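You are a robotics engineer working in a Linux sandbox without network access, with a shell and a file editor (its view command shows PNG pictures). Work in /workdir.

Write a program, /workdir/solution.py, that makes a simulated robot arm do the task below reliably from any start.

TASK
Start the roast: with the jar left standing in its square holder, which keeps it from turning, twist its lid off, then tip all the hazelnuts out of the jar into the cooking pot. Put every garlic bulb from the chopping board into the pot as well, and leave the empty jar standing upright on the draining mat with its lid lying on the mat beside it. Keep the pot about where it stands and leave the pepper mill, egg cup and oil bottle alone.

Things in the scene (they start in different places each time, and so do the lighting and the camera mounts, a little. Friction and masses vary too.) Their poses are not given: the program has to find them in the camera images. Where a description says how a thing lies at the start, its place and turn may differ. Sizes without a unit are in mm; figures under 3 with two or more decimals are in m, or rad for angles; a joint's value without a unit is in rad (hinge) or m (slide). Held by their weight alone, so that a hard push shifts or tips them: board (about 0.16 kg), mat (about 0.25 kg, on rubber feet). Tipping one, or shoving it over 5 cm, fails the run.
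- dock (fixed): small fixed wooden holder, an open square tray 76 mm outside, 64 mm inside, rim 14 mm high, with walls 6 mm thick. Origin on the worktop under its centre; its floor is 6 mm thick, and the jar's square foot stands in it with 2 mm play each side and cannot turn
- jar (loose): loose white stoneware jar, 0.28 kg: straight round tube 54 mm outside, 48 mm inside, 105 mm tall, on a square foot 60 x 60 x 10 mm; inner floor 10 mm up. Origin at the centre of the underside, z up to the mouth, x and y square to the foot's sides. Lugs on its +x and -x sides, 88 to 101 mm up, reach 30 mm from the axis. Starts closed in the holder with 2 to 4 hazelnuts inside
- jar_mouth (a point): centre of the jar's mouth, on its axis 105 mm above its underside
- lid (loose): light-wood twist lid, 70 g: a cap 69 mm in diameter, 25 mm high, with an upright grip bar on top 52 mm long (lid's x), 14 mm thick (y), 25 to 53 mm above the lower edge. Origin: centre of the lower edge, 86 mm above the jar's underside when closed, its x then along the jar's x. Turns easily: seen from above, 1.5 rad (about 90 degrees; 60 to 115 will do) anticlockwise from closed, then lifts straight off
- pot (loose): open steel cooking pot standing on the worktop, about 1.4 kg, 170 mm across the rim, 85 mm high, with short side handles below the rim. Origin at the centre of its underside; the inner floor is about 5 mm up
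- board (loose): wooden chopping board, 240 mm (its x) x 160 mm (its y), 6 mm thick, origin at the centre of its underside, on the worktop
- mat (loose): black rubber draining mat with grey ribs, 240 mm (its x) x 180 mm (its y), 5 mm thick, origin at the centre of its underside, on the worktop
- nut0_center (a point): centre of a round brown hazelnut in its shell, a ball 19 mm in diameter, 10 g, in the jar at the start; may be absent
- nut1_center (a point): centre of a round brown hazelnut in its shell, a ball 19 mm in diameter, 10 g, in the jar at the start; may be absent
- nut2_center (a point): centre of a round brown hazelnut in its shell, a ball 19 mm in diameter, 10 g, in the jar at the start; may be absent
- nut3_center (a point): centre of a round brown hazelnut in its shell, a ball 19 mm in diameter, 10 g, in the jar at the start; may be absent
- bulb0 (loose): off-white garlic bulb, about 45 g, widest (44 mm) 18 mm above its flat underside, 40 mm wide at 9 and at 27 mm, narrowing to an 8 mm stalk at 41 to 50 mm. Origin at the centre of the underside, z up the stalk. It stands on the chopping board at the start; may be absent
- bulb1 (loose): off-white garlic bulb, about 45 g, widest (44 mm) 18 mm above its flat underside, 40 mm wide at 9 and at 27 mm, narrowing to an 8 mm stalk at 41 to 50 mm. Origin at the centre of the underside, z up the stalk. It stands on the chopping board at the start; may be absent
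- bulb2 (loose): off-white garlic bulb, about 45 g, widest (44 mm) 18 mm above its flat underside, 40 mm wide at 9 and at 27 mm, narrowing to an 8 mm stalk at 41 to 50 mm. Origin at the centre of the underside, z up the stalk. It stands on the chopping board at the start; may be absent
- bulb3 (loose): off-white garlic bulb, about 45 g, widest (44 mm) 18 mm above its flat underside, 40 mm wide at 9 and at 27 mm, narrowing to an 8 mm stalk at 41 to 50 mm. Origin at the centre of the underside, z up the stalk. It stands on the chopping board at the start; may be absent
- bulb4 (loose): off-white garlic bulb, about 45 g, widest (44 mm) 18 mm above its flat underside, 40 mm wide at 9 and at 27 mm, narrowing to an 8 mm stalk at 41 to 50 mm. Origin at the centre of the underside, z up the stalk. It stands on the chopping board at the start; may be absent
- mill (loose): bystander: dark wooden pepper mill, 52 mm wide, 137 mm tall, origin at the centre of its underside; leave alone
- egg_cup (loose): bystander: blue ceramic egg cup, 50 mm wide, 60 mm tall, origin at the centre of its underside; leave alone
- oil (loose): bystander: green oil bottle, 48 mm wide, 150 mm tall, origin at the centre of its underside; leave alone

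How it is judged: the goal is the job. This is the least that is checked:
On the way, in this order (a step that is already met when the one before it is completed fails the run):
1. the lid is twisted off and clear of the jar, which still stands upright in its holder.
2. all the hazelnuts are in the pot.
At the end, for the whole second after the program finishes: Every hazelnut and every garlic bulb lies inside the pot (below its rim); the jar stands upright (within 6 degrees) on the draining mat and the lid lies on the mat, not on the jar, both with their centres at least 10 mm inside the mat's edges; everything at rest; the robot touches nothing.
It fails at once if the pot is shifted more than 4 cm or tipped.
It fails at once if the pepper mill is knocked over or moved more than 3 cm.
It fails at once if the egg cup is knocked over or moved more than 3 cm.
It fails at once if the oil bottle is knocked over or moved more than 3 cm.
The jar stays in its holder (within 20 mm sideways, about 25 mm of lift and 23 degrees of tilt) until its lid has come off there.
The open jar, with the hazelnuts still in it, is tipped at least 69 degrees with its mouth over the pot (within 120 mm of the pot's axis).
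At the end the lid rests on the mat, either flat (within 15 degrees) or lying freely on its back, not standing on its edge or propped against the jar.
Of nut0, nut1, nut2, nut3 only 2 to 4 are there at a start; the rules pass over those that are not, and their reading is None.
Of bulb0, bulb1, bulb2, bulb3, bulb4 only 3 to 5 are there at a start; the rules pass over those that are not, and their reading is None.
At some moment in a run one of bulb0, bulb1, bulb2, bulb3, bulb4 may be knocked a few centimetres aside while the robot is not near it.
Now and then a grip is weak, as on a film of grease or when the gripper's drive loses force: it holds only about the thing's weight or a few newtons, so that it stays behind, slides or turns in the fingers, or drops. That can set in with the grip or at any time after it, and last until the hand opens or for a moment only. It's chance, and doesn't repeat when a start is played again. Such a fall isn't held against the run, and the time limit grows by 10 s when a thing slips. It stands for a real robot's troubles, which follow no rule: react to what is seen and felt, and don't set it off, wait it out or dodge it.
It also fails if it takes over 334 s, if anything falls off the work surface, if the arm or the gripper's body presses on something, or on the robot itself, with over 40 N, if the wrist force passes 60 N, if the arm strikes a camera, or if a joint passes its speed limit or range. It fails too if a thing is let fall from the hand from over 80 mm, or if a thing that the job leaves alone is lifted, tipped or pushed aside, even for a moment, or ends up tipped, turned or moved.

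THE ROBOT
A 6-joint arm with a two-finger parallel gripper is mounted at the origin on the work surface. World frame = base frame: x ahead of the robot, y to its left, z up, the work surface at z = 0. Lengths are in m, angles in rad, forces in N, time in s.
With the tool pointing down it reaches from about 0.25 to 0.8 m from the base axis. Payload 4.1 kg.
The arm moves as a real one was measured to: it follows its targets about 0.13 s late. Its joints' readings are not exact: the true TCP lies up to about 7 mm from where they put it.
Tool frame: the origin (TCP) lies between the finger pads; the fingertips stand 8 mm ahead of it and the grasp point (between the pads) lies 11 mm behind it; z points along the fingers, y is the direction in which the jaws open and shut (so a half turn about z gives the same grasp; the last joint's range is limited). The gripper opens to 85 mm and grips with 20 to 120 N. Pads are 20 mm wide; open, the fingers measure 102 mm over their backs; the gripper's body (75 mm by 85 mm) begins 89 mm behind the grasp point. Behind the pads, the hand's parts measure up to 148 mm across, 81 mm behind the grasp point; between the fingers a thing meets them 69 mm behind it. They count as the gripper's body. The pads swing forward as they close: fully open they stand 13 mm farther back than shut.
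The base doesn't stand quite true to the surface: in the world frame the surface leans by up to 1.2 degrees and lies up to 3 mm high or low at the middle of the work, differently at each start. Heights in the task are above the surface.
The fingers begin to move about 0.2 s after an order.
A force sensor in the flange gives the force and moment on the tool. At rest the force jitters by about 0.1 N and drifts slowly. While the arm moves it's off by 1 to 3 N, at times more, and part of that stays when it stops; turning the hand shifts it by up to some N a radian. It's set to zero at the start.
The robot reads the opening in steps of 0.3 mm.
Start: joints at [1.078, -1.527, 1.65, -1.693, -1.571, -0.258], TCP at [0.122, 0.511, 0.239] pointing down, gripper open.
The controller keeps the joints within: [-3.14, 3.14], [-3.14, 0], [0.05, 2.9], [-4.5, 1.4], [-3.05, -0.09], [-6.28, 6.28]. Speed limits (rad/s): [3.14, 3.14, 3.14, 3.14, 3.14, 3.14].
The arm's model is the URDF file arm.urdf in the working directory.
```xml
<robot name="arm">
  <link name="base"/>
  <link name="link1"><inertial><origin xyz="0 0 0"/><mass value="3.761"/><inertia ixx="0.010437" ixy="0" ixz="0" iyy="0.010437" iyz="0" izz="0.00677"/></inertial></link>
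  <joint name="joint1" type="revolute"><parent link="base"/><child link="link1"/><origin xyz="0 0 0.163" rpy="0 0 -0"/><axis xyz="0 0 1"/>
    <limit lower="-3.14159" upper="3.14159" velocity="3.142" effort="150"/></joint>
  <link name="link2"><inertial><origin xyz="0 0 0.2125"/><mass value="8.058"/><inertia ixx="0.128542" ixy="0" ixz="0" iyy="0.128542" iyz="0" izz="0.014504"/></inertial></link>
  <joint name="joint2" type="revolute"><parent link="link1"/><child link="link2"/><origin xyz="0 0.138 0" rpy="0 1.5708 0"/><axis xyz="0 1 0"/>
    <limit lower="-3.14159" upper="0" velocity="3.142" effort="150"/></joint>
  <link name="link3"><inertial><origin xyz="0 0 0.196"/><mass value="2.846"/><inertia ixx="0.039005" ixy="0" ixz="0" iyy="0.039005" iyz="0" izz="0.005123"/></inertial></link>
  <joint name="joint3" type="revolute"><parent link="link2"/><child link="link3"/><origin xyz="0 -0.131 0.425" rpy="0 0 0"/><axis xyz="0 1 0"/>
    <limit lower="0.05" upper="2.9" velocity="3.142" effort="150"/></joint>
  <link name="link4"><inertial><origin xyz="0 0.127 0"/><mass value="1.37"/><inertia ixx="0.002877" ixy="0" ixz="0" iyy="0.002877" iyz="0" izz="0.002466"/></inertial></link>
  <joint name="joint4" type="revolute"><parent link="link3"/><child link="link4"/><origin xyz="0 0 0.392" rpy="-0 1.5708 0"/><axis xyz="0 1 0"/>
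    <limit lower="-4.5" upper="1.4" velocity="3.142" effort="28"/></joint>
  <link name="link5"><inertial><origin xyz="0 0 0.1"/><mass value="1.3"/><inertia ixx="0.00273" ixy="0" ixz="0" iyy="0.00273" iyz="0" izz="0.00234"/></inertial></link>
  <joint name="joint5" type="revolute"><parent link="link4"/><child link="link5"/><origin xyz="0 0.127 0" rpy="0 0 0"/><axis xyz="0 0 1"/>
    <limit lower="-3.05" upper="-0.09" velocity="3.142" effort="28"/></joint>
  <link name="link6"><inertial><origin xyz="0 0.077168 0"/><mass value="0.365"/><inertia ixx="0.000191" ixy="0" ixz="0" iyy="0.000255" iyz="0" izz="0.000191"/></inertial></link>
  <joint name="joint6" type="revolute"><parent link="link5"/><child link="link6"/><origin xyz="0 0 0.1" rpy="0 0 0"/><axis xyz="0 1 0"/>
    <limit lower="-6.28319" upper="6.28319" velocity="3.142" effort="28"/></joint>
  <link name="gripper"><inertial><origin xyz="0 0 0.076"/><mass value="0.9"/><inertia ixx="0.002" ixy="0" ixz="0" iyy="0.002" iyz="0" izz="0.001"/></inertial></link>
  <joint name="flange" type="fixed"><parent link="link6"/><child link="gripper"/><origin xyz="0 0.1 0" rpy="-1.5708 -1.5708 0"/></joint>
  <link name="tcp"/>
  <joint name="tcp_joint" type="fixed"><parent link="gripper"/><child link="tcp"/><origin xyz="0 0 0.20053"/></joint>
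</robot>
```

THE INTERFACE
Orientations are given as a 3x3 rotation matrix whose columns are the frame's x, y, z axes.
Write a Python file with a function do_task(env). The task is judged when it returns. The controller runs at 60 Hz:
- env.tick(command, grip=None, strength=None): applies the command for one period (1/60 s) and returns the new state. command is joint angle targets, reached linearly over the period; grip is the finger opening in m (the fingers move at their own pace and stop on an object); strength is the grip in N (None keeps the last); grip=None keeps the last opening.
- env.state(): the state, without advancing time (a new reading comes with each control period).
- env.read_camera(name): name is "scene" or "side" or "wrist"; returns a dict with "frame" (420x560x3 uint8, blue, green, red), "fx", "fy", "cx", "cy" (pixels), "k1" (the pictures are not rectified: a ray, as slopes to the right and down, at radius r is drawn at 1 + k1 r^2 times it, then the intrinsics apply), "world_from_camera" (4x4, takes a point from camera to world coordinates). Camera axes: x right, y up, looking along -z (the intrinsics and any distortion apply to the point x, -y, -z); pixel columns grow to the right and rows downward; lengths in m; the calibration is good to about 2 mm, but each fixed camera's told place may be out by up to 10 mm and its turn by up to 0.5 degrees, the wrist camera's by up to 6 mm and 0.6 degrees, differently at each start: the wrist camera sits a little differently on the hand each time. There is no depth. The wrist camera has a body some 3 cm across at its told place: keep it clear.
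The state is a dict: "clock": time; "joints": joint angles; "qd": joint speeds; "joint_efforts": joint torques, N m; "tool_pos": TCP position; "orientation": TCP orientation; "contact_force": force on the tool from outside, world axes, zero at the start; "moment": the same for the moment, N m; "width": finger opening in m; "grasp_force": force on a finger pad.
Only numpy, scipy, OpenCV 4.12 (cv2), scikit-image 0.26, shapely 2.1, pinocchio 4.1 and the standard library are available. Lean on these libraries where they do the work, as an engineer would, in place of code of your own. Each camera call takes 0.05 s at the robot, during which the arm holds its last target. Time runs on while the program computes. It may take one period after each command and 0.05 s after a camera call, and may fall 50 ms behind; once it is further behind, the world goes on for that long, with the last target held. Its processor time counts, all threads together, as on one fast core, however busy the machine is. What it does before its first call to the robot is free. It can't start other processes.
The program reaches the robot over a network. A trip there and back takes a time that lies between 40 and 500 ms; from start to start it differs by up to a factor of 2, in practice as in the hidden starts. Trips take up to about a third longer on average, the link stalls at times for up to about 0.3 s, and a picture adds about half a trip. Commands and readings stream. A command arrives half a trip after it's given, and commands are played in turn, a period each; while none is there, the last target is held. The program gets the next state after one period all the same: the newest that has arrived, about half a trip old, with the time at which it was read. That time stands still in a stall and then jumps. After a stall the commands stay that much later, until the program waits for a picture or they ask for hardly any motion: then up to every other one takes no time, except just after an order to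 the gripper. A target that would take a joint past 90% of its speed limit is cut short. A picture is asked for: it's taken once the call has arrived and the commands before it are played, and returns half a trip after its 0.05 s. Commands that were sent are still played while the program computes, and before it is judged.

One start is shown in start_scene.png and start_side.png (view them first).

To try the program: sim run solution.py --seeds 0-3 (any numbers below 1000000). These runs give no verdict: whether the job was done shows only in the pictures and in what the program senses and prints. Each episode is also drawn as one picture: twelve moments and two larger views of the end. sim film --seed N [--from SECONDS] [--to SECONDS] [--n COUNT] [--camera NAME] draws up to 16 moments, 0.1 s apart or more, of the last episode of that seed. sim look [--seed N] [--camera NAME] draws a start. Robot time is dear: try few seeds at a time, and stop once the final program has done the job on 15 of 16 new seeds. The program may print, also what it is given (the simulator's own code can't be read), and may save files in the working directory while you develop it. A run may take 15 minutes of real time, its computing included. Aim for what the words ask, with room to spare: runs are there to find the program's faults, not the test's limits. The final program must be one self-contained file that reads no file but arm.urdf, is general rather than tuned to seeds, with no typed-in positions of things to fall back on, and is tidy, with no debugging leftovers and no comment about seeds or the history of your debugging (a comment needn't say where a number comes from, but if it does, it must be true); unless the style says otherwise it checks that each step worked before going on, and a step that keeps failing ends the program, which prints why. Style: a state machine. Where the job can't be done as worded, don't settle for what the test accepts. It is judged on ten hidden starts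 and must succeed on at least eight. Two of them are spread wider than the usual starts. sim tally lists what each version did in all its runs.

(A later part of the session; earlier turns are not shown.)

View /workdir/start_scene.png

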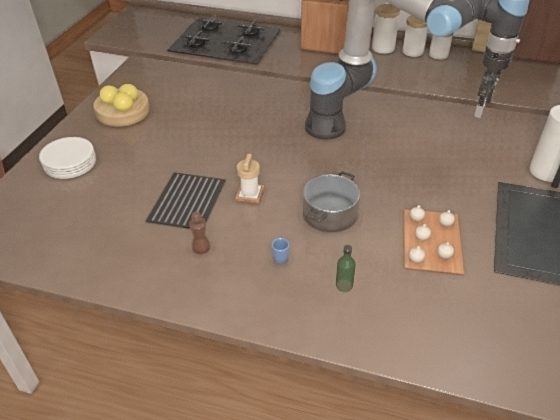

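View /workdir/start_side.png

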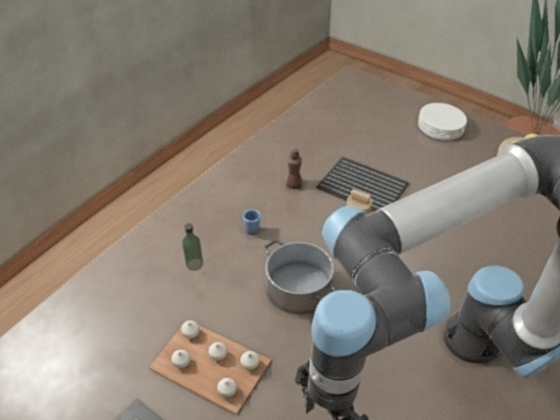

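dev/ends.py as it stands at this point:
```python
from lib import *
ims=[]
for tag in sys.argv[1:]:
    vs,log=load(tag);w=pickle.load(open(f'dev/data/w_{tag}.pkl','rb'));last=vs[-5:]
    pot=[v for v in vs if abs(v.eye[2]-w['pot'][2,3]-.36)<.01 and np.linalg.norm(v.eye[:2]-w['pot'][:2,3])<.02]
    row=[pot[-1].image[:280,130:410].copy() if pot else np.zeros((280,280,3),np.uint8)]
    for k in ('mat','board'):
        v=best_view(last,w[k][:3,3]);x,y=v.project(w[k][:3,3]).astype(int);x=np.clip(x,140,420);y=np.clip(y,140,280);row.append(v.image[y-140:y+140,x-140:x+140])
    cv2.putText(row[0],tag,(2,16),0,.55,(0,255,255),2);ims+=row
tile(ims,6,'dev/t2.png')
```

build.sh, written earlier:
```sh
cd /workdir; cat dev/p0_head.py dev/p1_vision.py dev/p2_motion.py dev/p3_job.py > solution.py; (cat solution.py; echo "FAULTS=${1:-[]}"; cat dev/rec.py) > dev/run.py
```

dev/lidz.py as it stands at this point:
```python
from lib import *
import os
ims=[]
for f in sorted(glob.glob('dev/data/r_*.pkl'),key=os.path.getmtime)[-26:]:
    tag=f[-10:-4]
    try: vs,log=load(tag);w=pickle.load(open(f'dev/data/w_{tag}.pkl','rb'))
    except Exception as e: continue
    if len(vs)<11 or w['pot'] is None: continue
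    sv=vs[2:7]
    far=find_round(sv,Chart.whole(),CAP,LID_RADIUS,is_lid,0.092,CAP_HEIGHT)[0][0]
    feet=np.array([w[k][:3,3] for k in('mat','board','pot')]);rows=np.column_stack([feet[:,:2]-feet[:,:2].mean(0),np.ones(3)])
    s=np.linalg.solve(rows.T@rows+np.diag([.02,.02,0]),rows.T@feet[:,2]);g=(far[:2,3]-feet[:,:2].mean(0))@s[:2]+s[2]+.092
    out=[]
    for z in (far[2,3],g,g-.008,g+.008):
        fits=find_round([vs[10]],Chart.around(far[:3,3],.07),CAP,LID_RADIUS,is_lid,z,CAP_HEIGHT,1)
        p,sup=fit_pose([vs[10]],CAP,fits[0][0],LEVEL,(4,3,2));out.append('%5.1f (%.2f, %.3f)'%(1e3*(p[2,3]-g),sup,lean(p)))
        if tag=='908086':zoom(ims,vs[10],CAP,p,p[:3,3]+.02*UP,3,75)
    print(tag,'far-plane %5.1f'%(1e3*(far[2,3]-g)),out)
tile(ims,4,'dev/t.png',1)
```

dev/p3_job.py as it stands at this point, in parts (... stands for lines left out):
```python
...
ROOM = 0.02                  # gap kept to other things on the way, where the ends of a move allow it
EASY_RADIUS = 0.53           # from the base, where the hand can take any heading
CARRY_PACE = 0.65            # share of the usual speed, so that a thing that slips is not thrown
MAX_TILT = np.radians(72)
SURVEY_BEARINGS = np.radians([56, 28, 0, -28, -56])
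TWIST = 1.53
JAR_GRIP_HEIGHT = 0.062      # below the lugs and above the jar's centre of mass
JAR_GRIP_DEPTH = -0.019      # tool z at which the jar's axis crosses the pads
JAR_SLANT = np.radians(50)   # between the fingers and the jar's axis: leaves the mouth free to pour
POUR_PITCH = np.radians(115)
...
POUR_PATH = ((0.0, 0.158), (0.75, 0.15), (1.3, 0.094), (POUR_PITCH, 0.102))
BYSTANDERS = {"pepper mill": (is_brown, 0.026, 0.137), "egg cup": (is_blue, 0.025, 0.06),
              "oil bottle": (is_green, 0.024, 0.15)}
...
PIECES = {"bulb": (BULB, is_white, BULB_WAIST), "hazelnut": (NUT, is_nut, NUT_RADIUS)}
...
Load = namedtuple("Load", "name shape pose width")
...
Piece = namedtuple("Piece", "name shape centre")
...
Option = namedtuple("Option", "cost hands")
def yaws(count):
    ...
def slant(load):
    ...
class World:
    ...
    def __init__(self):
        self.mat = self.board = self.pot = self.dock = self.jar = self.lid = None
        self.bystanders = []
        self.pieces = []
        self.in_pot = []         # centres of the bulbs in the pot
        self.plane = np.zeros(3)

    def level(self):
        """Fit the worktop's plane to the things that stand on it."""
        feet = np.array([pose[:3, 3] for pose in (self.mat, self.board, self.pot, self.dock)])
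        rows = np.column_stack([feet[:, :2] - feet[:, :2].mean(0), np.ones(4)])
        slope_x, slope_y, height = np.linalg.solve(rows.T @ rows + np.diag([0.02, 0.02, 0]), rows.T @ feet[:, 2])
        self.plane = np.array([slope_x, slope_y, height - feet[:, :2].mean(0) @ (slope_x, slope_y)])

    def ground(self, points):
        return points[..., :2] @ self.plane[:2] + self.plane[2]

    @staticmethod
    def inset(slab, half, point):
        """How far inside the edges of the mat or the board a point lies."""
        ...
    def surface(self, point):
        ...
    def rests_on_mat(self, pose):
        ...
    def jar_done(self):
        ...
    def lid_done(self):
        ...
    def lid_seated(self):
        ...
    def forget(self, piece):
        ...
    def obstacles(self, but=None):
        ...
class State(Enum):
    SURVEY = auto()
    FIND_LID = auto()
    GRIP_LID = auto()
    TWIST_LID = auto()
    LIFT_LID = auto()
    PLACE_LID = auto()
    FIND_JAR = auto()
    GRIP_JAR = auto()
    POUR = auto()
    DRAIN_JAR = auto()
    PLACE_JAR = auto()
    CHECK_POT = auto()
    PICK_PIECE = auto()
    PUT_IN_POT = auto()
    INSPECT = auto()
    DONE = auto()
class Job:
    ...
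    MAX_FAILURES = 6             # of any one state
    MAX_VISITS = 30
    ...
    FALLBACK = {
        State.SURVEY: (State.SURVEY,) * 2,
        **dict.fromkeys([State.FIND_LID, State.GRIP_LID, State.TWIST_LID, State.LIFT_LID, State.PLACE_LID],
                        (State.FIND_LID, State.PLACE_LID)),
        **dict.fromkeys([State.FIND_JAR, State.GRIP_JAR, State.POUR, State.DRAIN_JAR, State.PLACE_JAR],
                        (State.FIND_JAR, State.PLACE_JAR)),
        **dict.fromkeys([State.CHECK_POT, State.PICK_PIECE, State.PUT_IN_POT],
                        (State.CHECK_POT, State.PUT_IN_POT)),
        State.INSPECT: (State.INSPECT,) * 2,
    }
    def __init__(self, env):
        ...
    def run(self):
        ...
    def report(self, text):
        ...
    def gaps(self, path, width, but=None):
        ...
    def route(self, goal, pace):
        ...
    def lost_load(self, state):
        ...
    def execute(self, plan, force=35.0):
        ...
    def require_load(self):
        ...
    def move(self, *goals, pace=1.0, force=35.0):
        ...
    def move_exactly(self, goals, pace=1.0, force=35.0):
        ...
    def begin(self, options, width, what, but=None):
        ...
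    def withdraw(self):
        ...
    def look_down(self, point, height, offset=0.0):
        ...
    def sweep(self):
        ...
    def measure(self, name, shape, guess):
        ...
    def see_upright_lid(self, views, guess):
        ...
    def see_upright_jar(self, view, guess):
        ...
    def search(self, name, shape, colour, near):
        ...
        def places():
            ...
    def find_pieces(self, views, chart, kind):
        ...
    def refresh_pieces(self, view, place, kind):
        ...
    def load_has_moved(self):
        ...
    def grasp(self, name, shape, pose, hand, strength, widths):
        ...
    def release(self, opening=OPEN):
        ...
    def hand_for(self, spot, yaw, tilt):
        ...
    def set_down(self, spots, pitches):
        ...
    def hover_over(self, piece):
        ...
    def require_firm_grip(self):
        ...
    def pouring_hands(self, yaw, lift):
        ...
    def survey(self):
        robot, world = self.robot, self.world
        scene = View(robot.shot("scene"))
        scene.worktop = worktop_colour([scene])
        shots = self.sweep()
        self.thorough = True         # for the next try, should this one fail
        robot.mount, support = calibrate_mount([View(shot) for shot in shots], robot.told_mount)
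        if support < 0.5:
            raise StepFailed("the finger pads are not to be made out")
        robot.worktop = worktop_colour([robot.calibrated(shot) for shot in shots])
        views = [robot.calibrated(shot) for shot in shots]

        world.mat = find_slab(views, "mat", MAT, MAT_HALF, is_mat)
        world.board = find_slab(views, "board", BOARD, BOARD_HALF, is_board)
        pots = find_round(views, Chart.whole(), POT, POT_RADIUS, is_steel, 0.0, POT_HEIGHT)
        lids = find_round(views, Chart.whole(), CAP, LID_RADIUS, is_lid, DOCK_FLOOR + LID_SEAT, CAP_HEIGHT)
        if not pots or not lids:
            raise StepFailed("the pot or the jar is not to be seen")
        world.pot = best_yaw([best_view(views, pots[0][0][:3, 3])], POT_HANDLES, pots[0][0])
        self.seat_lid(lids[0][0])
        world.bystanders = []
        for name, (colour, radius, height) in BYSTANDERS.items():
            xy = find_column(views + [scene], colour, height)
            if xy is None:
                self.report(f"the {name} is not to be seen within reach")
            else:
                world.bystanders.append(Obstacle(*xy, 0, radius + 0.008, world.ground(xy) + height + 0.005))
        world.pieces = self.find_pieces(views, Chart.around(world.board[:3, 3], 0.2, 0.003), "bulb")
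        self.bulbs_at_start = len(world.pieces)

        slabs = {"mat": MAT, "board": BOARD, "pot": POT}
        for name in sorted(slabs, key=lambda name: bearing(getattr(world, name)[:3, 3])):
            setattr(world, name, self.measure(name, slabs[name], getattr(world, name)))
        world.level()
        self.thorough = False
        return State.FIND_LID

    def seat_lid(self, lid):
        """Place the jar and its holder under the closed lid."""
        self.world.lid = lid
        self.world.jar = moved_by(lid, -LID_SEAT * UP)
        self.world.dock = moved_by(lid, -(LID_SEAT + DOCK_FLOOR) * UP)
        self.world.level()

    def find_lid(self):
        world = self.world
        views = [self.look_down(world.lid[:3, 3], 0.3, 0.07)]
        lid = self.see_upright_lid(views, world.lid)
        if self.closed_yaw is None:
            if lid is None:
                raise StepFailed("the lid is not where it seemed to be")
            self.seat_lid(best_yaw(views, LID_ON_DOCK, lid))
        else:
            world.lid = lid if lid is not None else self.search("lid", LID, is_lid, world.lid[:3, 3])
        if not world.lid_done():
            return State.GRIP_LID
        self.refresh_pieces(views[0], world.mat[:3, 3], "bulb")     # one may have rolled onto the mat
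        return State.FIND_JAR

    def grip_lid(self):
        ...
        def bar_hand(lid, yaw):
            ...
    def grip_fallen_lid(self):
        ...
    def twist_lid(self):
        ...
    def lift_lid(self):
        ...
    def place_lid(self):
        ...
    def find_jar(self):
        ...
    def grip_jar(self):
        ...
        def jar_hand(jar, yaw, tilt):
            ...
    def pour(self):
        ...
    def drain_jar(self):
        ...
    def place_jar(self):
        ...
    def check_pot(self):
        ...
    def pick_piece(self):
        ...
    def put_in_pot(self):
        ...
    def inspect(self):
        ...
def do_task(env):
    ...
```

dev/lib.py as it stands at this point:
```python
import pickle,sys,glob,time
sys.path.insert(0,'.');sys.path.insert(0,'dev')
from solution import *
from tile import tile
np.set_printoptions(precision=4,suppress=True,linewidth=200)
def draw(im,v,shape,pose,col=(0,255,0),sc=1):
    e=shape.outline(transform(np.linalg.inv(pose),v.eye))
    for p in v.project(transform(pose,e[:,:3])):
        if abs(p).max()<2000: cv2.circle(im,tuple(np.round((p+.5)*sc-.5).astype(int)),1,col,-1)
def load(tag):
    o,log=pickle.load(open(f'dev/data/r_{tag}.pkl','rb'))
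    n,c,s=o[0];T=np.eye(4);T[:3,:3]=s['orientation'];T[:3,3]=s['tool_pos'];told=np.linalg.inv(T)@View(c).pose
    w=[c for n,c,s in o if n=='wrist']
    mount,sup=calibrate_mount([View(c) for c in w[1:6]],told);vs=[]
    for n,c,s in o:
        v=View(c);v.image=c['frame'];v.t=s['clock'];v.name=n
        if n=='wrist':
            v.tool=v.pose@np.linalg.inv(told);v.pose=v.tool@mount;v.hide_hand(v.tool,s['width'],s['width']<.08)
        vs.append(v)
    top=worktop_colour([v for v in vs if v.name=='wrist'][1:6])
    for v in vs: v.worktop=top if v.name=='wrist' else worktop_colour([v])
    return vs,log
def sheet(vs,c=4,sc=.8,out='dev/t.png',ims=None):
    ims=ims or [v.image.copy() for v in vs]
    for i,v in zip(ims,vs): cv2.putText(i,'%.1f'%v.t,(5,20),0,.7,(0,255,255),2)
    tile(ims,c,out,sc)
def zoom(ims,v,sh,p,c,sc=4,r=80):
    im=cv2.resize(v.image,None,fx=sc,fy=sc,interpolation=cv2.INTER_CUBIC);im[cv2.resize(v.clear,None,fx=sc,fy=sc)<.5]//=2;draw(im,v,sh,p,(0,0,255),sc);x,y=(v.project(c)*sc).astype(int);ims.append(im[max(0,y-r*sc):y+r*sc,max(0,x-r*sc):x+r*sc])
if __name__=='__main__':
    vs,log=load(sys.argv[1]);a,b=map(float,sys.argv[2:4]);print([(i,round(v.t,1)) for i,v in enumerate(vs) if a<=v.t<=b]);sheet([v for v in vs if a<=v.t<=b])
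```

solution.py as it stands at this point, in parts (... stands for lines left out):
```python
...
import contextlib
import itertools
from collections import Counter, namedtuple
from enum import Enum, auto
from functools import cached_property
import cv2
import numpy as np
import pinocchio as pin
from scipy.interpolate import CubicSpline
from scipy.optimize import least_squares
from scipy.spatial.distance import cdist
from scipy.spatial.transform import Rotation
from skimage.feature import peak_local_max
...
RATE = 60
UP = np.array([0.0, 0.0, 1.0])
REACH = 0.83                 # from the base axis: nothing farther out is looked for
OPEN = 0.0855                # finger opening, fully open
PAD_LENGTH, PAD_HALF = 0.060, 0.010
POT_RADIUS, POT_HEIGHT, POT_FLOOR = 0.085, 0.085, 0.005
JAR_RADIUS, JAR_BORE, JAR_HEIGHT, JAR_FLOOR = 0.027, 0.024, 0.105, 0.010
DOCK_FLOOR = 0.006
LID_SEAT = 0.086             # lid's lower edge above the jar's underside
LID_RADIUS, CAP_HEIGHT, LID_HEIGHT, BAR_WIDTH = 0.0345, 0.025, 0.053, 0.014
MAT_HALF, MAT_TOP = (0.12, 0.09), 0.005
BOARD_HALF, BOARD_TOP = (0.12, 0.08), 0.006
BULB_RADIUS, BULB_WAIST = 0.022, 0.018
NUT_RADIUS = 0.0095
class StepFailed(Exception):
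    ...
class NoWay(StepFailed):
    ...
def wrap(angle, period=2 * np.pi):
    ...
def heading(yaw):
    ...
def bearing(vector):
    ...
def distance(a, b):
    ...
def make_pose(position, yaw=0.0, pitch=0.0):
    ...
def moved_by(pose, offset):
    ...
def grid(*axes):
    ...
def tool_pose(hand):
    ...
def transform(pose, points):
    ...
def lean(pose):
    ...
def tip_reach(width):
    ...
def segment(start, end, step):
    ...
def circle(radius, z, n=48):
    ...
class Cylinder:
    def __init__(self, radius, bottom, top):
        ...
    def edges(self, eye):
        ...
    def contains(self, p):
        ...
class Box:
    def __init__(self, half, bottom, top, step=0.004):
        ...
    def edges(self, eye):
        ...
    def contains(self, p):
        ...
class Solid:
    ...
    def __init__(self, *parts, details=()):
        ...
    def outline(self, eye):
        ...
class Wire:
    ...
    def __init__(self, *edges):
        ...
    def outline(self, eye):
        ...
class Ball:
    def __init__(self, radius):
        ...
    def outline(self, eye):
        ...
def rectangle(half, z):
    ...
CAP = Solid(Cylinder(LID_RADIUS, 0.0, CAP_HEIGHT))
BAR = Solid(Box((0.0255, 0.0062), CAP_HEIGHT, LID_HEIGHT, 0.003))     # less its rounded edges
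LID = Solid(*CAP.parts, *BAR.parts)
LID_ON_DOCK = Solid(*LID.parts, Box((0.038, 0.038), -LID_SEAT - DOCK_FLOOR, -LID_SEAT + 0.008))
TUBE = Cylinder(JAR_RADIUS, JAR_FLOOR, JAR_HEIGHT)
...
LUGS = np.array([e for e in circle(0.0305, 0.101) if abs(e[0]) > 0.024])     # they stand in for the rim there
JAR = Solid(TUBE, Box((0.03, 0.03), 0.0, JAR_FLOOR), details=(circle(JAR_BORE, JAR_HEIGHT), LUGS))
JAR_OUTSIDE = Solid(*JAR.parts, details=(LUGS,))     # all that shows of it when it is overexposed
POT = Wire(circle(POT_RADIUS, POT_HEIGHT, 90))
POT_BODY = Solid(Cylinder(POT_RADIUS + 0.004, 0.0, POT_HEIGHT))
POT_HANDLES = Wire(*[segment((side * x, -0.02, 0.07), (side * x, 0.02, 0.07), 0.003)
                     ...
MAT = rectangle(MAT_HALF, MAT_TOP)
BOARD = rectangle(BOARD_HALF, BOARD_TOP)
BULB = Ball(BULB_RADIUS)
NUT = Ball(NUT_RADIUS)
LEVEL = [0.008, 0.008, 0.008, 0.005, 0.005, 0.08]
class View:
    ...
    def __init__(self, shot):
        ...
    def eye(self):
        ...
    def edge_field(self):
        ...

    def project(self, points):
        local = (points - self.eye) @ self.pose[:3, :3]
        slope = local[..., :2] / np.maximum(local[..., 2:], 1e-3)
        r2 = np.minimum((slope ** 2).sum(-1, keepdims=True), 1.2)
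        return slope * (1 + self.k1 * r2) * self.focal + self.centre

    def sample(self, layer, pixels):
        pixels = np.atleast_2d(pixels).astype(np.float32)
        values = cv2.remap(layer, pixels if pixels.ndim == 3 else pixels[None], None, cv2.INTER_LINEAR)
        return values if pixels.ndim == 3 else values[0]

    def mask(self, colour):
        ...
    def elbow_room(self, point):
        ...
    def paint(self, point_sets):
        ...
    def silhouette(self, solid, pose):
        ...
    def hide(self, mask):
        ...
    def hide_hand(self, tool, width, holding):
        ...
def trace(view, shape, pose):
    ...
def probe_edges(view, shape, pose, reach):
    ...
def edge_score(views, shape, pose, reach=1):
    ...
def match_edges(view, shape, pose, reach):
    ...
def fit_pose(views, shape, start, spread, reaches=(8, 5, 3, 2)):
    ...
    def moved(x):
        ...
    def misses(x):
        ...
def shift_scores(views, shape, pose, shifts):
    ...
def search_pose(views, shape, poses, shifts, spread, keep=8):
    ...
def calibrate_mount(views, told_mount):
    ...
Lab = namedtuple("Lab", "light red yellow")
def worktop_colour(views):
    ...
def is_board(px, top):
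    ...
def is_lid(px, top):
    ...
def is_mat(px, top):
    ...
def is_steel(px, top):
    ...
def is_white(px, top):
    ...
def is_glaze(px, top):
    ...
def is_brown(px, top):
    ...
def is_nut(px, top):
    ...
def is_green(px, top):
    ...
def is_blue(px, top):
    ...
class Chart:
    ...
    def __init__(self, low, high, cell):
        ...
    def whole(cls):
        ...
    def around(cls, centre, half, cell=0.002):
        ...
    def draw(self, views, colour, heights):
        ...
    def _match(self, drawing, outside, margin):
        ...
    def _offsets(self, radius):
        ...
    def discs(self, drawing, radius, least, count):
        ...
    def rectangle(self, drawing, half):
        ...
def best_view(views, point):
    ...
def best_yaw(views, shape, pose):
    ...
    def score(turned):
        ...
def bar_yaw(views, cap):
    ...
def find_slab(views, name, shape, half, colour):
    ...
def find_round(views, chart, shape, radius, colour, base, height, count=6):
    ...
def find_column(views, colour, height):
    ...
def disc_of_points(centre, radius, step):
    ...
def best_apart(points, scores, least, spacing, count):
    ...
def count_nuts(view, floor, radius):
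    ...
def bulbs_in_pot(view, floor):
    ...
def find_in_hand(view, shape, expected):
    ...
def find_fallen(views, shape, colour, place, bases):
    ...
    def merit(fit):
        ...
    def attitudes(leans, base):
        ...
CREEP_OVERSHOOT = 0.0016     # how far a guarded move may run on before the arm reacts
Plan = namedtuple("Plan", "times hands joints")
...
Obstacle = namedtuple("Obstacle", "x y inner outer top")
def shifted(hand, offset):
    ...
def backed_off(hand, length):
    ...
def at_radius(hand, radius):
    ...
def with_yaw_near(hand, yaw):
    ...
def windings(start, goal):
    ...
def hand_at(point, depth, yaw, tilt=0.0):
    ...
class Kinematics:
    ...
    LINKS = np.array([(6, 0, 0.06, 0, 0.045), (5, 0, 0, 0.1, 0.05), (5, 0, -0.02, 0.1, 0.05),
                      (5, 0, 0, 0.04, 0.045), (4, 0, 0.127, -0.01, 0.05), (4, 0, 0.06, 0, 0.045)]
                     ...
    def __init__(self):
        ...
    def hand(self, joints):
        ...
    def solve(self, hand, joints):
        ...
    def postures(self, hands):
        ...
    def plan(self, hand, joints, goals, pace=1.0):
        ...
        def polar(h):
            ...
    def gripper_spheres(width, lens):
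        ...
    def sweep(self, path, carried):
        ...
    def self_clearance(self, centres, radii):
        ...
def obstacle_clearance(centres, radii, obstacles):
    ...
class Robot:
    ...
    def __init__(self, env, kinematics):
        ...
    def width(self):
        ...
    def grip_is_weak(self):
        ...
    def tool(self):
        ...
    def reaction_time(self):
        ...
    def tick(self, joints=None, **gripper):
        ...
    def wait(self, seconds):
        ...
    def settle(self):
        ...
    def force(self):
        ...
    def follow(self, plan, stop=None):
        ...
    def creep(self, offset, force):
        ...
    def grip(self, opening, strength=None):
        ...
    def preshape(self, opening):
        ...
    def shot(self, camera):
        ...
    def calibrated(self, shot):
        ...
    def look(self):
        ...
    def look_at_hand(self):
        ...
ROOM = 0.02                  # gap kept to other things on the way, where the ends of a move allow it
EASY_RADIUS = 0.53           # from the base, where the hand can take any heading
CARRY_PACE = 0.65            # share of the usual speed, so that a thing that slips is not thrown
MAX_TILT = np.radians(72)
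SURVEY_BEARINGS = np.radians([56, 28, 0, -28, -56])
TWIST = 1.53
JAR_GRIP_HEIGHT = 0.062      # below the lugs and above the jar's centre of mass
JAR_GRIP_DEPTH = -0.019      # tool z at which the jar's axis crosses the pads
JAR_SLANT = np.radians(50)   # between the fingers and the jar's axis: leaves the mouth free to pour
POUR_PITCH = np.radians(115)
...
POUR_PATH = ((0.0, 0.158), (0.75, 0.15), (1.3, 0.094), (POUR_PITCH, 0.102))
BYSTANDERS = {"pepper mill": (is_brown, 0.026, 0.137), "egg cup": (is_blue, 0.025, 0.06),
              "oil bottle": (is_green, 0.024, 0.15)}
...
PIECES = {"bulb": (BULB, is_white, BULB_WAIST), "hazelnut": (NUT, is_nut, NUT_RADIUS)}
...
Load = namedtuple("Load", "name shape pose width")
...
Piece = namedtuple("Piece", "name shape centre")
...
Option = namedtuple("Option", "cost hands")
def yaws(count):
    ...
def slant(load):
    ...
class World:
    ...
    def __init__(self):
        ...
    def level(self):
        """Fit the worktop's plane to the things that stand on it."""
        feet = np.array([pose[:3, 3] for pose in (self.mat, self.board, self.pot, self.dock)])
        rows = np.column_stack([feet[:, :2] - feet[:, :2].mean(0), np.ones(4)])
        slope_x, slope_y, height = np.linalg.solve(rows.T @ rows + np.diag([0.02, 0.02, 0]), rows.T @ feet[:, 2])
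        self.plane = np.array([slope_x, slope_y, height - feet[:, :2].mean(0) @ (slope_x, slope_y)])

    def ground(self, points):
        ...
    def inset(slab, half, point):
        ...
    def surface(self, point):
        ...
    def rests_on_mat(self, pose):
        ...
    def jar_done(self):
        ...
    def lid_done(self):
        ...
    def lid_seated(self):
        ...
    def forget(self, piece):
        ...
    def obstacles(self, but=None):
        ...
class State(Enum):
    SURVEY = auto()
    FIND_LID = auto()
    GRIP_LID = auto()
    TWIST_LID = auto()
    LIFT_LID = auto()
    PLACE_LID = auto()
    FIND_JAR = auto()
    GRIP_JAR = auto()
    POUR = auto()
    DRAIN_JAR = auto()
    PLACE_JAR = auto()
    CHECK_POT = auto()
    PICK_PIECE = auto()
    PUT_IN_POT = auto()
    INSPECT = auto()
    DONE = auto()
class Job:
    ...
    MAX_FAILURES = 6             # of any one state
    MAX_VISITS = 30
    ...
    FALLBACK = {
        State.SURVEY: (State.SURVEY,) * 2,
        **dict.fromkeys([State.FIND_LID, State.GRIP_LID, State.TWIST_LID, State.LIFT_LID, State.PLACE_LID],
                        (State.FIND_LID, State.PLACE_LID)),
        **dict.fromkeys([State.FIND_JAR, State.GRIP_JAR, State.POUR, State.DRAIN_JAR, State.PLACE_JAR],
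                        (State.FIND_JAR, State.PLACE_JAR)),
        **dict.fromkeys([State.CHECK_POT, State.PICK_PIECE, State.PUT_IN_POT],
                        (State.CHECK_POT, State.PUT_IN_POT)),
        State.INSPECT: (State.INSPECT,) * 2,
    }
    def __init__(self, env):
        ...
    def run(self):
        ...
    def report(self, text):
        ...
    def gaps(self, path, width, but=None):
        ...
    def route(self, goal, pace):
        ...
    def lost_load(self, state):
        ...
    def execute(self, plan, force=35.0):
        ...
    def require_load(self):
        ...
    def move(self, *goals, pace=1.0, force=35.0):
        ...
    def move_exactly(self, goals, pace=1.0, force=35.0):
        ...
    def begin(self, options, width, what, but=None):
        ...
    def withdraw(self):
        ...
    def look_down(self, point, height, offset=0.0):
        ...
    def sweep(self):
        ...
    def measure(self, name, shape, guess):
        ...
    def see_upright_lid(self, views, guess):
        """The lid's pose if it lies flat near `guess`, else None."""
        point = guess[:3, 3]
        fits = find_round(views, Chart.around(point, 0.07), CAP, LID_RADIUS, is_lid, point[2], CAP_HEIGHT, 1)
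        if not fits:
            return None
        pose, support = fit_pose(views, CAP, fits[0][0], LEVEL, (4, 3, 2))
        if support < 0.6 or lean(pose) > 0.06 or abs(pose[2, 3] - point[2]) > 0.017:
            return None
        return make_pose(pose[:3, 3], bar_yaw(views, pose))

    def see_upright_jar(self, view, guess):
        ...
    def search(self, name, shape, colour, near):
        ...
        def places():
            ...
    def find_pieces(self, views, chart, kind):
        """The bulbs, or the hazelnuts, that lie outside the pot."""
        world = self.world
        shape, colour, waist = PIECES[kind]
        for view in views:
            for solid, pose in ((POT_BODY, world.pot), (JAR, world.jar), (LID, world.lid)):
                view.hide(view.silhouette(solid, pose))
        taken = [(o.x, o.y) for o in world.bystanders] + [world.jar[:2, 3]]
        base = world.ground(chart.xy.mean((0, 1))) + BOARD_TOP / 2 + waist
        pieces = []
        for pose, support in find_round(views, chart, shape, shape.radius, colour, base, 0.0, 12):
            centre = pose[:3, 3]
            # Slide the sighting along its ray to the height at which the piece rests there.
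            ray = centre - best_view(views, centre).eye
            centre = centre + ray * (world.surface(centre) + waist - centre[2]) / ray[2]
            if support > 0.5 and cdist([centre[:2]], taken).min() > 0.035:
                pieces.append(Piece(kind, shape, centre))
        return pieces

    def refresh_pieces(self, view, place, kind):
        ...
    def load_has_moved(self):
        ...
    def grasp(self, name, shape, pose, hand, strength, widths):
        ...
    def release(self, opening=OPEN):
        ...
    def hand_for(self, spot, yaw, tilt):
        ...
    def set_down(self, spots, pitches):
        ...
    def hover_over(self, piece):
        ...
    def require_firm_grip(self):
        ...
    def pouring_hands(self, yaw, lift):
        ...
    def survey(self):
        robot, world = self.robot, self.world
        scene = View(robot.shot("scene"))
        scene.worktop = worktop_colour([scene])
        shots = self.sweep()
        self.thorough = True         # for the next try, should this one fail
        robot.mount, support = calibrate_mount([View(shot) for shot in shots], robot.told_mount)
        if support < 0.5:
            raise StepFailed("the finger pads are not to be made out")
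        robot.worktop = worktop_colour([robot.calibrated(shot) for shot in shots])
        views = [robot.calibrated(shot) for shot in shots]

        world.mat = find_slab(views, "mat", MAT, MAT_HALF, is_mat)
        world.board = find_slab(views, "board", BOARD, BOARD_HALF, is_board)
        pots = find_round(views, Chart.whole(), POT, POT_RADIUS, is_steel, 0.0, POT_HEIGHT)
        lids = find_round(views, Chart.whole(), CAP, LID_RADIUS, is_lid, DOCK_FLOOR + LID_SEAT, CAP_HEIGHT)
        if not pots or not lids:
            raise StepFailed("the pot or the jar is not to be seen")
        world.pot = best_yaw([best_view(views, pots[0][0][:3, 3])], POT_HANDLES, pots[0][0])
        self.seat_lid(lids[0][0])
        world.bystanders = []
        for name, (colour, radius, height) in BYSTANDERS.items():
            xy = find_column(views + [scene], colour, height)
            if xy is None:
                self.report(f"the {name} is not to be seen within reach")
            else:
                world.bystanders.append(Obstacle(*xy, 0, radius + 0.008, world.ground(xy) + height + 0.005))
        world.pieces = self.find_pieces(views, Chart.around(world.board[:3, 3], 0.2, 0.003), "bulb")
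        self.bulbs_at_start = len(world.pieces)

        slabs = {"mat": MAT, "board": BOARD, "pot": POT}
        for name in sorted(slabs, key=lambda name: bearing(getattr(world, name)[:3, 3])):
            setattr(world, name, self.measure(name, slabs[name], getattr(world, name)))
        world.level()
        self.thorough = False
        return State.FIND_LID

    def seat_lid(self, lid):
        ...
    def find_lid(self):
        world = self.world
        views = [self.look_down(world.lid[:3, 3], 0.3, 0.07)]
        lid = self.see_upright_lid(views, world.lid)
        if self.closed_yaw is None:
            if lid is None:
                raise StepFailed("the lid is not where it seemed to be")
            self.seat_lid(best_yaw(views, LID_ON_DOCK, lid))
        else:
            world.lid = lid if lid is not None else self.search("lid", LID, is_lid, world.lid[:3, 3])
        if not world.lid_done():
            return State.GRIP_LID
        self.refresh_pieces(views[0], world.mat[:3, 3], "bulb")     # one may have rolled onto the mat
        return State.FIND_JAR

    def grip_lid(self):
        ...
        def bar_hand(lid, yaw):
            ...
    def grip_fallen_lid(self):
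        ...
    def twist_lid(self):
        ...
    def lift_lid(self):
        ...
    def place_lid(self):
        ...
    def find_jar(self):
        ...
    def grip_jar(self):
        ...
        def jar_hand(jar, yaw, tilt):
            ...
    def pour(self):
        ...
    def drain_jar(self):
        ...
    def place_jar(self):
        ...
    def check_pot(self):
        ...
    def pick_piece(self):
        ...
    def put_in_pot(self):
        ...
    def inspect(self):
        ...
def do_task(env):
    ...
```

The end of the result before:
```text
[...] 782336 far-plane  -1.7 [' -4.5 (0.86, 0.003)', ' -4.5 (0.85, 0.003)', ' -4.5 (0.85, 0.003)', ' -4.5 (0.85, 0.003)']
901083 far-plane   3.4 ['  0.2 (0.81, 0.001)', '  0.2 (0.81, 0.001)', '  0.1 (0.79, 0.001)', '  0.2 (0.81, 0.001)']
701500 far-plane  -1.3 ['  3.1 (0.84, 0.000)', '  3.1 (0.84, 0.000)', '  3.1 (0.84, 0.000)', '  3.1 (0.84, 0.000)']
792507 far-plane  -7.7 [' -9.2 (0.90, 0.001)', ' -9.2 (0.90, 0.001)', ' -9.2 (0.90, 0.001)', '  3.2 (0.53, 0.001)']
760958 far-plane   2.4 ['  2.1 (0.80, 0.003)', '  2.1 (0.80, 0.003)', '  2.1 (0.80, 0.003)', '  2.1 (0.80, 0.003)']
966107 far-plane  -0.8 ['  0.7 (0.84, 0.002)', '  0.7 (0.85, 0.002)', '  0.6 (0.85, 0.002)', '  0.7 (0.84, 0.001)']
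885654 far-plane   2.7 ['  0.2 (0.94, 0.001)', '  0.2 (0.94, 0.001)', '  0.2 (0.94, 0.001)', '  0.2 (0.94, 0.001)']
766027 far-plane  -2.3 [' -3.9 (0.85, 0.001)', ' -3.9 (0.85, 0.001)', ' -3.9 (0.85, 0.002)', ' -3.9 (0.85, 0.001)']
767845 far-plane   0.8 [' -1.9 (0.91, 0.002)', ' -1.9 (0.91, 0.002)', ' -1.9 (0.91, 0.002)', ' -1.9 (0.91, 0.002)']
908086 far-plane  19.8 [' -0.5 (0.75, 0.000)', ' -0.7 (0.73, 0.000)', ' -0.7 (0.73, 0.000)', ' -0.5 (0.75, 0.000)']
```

```bash
cd /workdir; python - <<'E'
def sub(f,a,b):
    s=open(f).read(); assert s.count(a)==1,(f,a,s.count(a)); open(f,'w').write(s.replace(a,b))
j='dev/p3_job.py'
sub(j,'''        feet = np.array([pose[:3, 3] for pose in (self.mat, self.board, self.pot, self.dock)])
        rows = np.column_stack([feet[:, :2] - feet[:, :2].mean(0), np.ones(4)])
''','''        feet = np.array([pose[:3, 3] for pose in (self.mat, self.board, self.pot, self.dock)])
        rows = np.column_stack([feet[:, :2] - feet[:, :2].mean(0), np.ones(len(feet))])
''')
sub(j,'''        self.seat_lid(lids[0][0])
''','''        # The lid is too small to take its height from this far off: the larger things give it.
        ground = np.mean([pose[2, 3] for pose in (world.mat, world.board, world.pot)])
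        lid = lids[0][0][:3, 3]
        self.seat_lid(make_pose(best_view(views, lid).slide(lid, ground + DOCK_FLOOR + LID_SEAT)))
''')
sub(j,'''            # Slide the sighting along its ray to the height at which the piece rests there.
            ray = centre - best_view(views, centre).eye
            centre = centre + ray * (world.surface(centre) + waist - centre[2]) / ray[2]
''','''            centre = best_view(views, centre).slide(centre, world.surface(centre) + waist)
''')
sub('dev/p1_vision.py','''    def sample(self, layer, pixels):''','''    def slide(self, point, height):
        """A sighting moved along its ray to a known height."""
        ray = point - self.eye
        return point + ray * (height - point[2]) / ray[2]

    def sample(self, layer, pixels):''')
sub(j,'''        pose, support = fit_pose(views, CAP, fits[0][0], LEVEL, (4, 3, 2))
        if support < 0.6 or lean(pose) > 0.06 or abs(pose[2, 3] - point[2]) > 0.017:
''','''        # The cap's lower rim can be taken for its upper one, so try it nearer and farther as well.
        centre = fits[0][0][:3, 3]
        starts = [make_pose(views[0].slide(centre, centre[2] + rise)) for rise in (0.0, -0.01, 0.01)]
        pose, support = max((fit_pose(views, CAP, start, LEVEL, (4, 3, 2)) for start in starts), key=lambda fit: fit[1])
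        if support < 0.6 or lean(pose) > 0.06 or abs(pose[2, 3] - point[2]) > 0.018:
''')
sub(j,'''        views = [self.look_down(world.lid[:3, 3], 0.3, 0.07)]
        lid = self.see_upright_lid(views, world.lid)
''','''        for offset in (0.07, -0.07):
            views = [self.look_down(world.lid[:3, 3], 0.3, offset)]
            lid = self.see_upright_lid(views, world.lid)
            if lid is not None:
                break
''')
E
sh dev/build.sh; awk 'length>120{print FILENAME": "FNR}' solution.py
cat > dev/lidz.py <<'E'
from lib import *
import os
for f in sorted(glob.glob('dev/data/r_*.pkl'),key=os.path.getmtime)[-26:]:
    tag=f[-10:-4]
    try: vs,log=load(tag);w=pickle.load(open(f'dev/data/w_{tag}.pkl','rb'))
    except Exception as e: continue
    if len(vs)<12 or w['pot'] is None: continue
    sv=vs[2:7]
    far=find_round(sv,Chart.whole(),CAP,LID_RADIUS,is_lid,0.092,CAP_HEIGHT)[0][0][:3,3]
    zs=[find_slab(sv,'m',MAT,MAT_HALF,is_mat)[2,3],find_slab(sv,'m',BOARD,BOARD_HALF,is_board)[2,3],find_round(sv,Chart.whole(),POT,POT_RADIUS,is_steel,0.,POT_HEIGHT)[0][0][2,3]]
    g=make_pose(best_view(sv,far).slide(far,np.mean(zs)+.092));t=time.time()
    p=Job.see_upright_lid(None,[vs[10]],g);t=time.time()-t
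    q=Job.see_upright_lid(None,[vs[11]],p) if p is not None else None
    print(tag,(np.array(zs)*1e3).round(0),None if p is None else ((p-g)[:3,3]*1e3).round(1),None if q is None else ((q-p)[:3,3]*1e3).round(1),round(t,2))
E
OMP_NUM_THREADS=1 python dev/lidz.py
```

```text
785750 [ 3.  6. -1.] [-1.5 -1.  -1.8] [-0.8  0.7 -0.4] 0.15
861769 [ 2. -2. -1.] [-1.4  1.2  2.6] [-1.2 -1.6 -0.7] 0.17
765386 [ 2. -4.  4.] [-3.7  0.6  4.1] [-1.5  0.4 -0.6] 0.14
904350 [ -7.   2. -10.] [-0.1  0.4 -0.4] [-1.4  0.6 -0.1] 0.16
728034 [ -5.  -5. -12.] [-1.2 -0.2  3. ] [-0.9 -0.3  0.4] 0.15
760712 [ -0. -11.  -2.] [-1.3 -5.  11.3] [-0.9 -0.1 -0.8] 0.14
705182 [  4.  -6. -12.] [ 0.2 -0.6  7.4] [-1.4  0.6 -0.6] 0.15
826580 [2. 1. 1.] [-2.5 -2.1  0.2] [-1.4  0.3  0.2] 0.14
778866 [-5. -6. -9.] [-7.6  0.6  7.9] [-1.6  0.3 -0.6] 0.14
694460 [  4. -11.  -9.] [-3.1  1.9  5.3] [-1.8 -0.8 -0.5] 0.15
681227 [-4. -3.  7.] [-1.2 -2.7  7.8] [-1.9 -0.3 -2. ] 0.15
783029 [ 2. -5. -3.] [ 0.  -0.6 -3.8] [-1.6  0.7  0.3] 0.15
831070 [ -6.  -0. -11.] [-0.4  1.9  7.2] [-1.6 -0.4 -1. ] 0.15
905554 [4. 7. 0.] [-1.5 -0.8 -2.9] [-1.9 -0.1 -0.4] 0.14
782336 [-10.  -7.   6.] [-3.6  0.3 -2.1] [-1.5  0.8  0.6] 0.14
901083 [ 8. -9.  5.] [ 2.   0.3 -6.9] [-1.1 -0.4 -1.8] 0.14
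701500 [ 9. -3. -5.] [-3.4  1.  -0.1] [-1.8  0.3 -0.9] 0.14
792507 [ 4. -1.  3.] [-3.5 -0.8 -5.2] [-1.4  0.8  0.3] 0.14
760958 [ -5. -13.  -6.] [-5.4  2.5  7.7] [-1.9 -0.1 -1.1] 0.14
966107 [ 8. 11. -5.] [ 0.5  1.6 -5.9] [-2.   0.8  0.1] 0.14
885654 [  4.  -8. -11.] [-2.1  0.1  8.8] [-1.7 -0.1 -0.5] 0.14
766027 [-3. -9. -4.] [-3.3 -0.9  8.6] [-1.1 -0.2 -0.7] 0.16
767845 [-3. -3.  2.] [ 0.4 -1.3 -1.9] [-1.3 -0.3 -0.1] 0.16
908086 [-4. -2. 13.] [ 2.9  1.9 -2.1] [ 0.  0. -0.] 0.15
```

```bash
cd /workdir; python - <<'E'
def sub(f,a,b):
    s=open(f).read(); assert s.count(a)==1,(f,a,s.count(a)); open(f,'w').write(s.replace(a,b))
j='dev/p3_job.py'
sub(j,'''    def level(self):
        """Fit the worktop's plane to the things that stand on it."""
        feet = np.array([pose[:3, 3] for pose in (self.mat, self.board, self.pot, self.dock)])
''','''    def level(self, *others):
        """Fit the worktop's plane to the large things that stand on it, and to any `others`."""
        feet = np.array([pose[:3, 3] for pose in (self.mat, self.board, self.pot, *others)])
''')
sub(j,'''        # The lid is too small to take its height from this far off: the larger things give it.
        ground = np.mean([pose[2, 3] for pose in (world.mat, world.board, world.pot)])
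        lid = lids[0][0][:3, 3]
        self.seat_lid(make_pose(best_view(views, lid).slide(lid, ground + DOCK_FLOOR + LID_SEAT)))
''','''        world.seat_lid(lids[0][0])
        world.level()
''')
sub(j,'''        world.level()
        self.thorough = False
        return State.FIND_LID

    def seat_lid(self, lid):
        """Place the jar and its holder under the closed lid."""
        self.world.lid = lid
        self.world.jar = moved_by(lid, -LID_SEAT * UP)
        self.world.dock = moved_by(lid, -(LID_SEAT + DOCK_FLOOR) * UP)
        self.world.level()
''','''        world.level()
        # The lid is too small to show its height from afar, so that is taken from the worktop.
        lid = world.lid[:3, 3]
        world.seat_lid(make_pose(best_view(views, lid).slide(lid, world.ground(lid) + DOCK_FLOOR + LID_SEAT)))
        self.thorough = False
        return State.FIND_LID
''')
sub(j,'''            self.seat_lid(best_yaw(views, LID_ON_DOCK, lid))
''','''            world.seat_lid(best_yaw(views, LID_ON_DOCK, lid))
            world.level(world.dock)
''')
sub(j,'''    def ground(self, points):''','''    def seat_lid(self, lid):
        """Place the closed lid, and the jar and its holder under it."""
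        self.lid = lid
        self.jar = moved_by(lid, -LID_SEAT * UP)
        self.dock = moved_by(self.jar, -DOCK_FLOOR * UP)

    def ground(self, points):''')
E
sed -i 's/s\.seat_lid(/w.seat_lid(/' dev/mock.py; sh dev/build.sh; OMP_NUM_THREADS=1 python dev/mock.py 0 10;  sim run dev/run.py --seeds 29,34 > dev/out.txt; grep -v -E "printed|drawn" dev/out.txt | cut -c1-400; sim tally | tail -2; python dev/ends.py $(grep -oP "tag \K\d+" dev/out.txt); python - $(grep -oP "tag \K\d+" dev/out.txt) <<'E'
import pickle,sys,numpy as np
np.set_printoptions(precision=3,suppress=True,linewidth=200)
for tag in sys.argv[1:]:
    s,log=pickle.load(open(f'dev/data/r_{tag}.pkl','rb'));F=np.linalg.norm(log[:,4:7],axis=1);last=-9
    for i in np.argsort(-F)[:1]: print(tag);print(log[i-60:i+60:6][:,[0,1,2,3,4,5,6,10,11]])
E
```

```text
seed 29: ran (154.98 s, 3.26 s of it while the program computed)
  peaks (forces smoothed over 0.04 s; joint_speed as a share of its limit): {'wrist_N': 16.64, 'joint_speed': 0.61}
    [ 40.6 s] 2 hazelnuts in the jar
    [ 74.8 s] 0 hazelnuts in the jar
    [ 77.8 s] 2 hazelnuts and 0 bulbs in the pot
    [ 91.3 s] 2 hazelnuts and 1 bulbs in the pot
    [105.1 s] 2 hazelnuts and 2 bulbs in the pot
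    [118.6 s] 2 hazelnuts and 3 bulbs in the pot
    [131.3 s] 2 hazelnuts and 4 bulbs in the pot
    [143.6 s] 2 hazelnuts and 5 bulbs in the pot
    [153.5 s] done
    tag 908086 survey@0 find_lid@17 grip_lid@19 twist_lid@23 lift_lid@27 place_lid@28 find_lid@37 find_jar@38 grip_jar@41 pour@46 place_jar@63 find_jar@73 check_pot@75 pick_piece@78 put_in_pot@85 check_pot@90 pick_piece@91 put_in_pot@98 check_pot@103 pick_piece@105 put_in_pot@111 check_pot@117 pick_piece@119 put_in_pot@125 check_pot@130 pick_piece@131 put_in_pot@137 check_pot@142 pick_piece@144 in
seed 34: ran (147.68 s, 2.92 s of it while the program computed)
  peaks (forces smoothed over 0.04 s; joint_speed as a share of its limit): {'wrist_N': 27.0, 'joint_speed': 0.57}
    [ 45.5 s] 2 hazelnuts in the jar
    [ 81.5 s] 0 hazelnuts in the jar
    [ 83.6 s] 2 hazelnuts and 0 bulbs in the pot
    [100.4 s] 2 hazelnuts and 1 bulbs in the pot
    [116.8 s] 2 hazelnuts and 2 bulbs in the pot
    [133.9 s] 2 hazelnuts and 3 bulbs in the pot
    [146.1 s] done
    tag 690171 survey@0 find_lid@19 grip_lid@22 twist_lid@26 lift_lid@30 place_lid@31 find_lid@41 find_jar@43 grip_jar@45 pour@52 place_jar@69 find_jar@79 check_pot@82 pick_piece@84 put_in_pot@91 check_pot@99 pick_piece@100 put_in_pot@108 check_pot@115 pick_piece@117 put_in_pot@124 check_pot@132 pick_piece@134 inspect@134
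2 run
version 23, dev/run.py: 2 runs, on seeds 29,34; peak wrist force 27 N, highest fall 41 mm, largest shift of a thing to be left alone 2 mm
The program as it stands hasn't run.
908086
[[122.433   0.408  -0.139   0.043  -6.291   1.89    1.009   0.072   0.   ]
 [122.542   0.408  -0.139   0.032  -5.79    1.213  -0.124   0.072   0.   ]
 [122.65    0.408  -0.139   0.025  -5.528   2.336   0.018   0.072   0.   ]
 [122.742   0.408  -0.139   0.023  -6.77    1.702   0.294   0.072   0.   ]
 [122.85    0.408  -0.139   0.022  -6.341   1.449   0.497   0.072   0.   ]
 [122.942   0.408  -0.139   0.022  -6.24    1.857   0.659   0.072   0.   ]
 [123.05    0.408  -0.139   0.022  -6.293   1.698   0.295   0.072   0.   ]
 [123.15    0.408  -0.139   0.022  -6.455   1.648   0.319   0.072   0.   ]
 [123.25    0.408  -0.139   0.022  -6.285   1.73    0.04    0.07    0.   ]
 [123.342   0.408  -0.139   0.022  -6.165   1.586   0.401   0.056   0.   ]
 [123.442   0.408  -0.139   0.022 -11.749   4.588  25.356   0.041  22.946]
 [123.55    0.409  -0.139   0.023  -8.678   2.864  11.078   0.04   39.013]
 [123.625   0.409  -0.139   0.023  -8.568   2.796  11.389   0.04   39.007]
 [123.742   0.409  -0.139   0.023  -8.49    2.829  10.947   0.04   39.006]
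 [123.842   0.409  -0.139   0.023  -8.874   2.303  11.638   0.04   39.006]
 [123.95    0.409  -0.139   0.023  -8.802   2.731  10.27    0.04   38.981]
 [124.05    0.408  -0.139   0.023  -7.03    1.803  -0.801   0.04   40.354]
 [124.15    0.408  -0.139   0.029  -4.476   1.522  -3.588   0.04   40.355]
 [124.225   0.408  -0.139   0.038  -5.028   1.018  -2.753   0.04   40.356]
 [124.342   0.408  -0.139   0.056  -5.961   3.181   1.452   0.04   40.362]]
690171
[[76.5    0.405  0.101  0.053 -0.348  2.686 -2.12   0.05  83.341]
 [76.6    0.405  0.101  0.053 -0.424  2.606 -1.895  0.05  83.366]
 [76.675  0.405  0.101  0.053 -0.631  2.93  -1.71   0.05  83.335]
 [76.775  0.405  0.101  0.053 -0.478  2.768 -2.038  0.05  83.365]
 [76.9    0.405  0.101  0.053 -0.813  3.022 -1.839  0.05  83.341]
 [76.992  0.405  0.101  0.052 -1.139  3.029 -1.965  0.05  83.341]
 [77.083  0.405  0.101  0.052 -1.698  1.357  2.243  0.05  83.746]
 [77.183  0.405  0.101  0.052 -2.722 -0.392  8.292  0.05  84.274]
 [77.292  0.405  0.101  0.052 -3.951 -2.38  15.031  0.05  84.841]
 [77.4    0.405  0.101  0.052 -5.269 -3.938 22.481  0.05  85.403]
 [77.492  0.405  0.101  0.052 -6.146 -5.46  27.794  0.05  85.863]
 [77.6    0.405  0.101  0.052 -3.357 -0.092  9.685  0.05  84.405]
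 [77.658  0.405  0.101  0.052 -2.233  1.428  4.69   0.05  83.975]
 [77.8    0.405  0.101  0.052 -1.271  2.315  1.083  0.057  0.   ]
 [77.9    0.405  0.101  0.052 -0.781  2.275  1.249  0.072  0.   ]
 [78.     0.405  0.101  0.052 -0.909  2.492  0.98   0.085  0.   ]
 [78.075  0.405  0.101  0.052 -0.907  2.421  1.072  0.085  0.   ]
 [78.183  0.405  0.101  0.052 -0.784  2.553  1.661  0.085  0.   ]
 [78.275  0.405  0.101  0.052 -1.272  2.415  1.173  0.085  0.   ]
 [78.392  0.405  0.1    0.052 -1.594  3.001  0.991  0.085  0.   ]]
```

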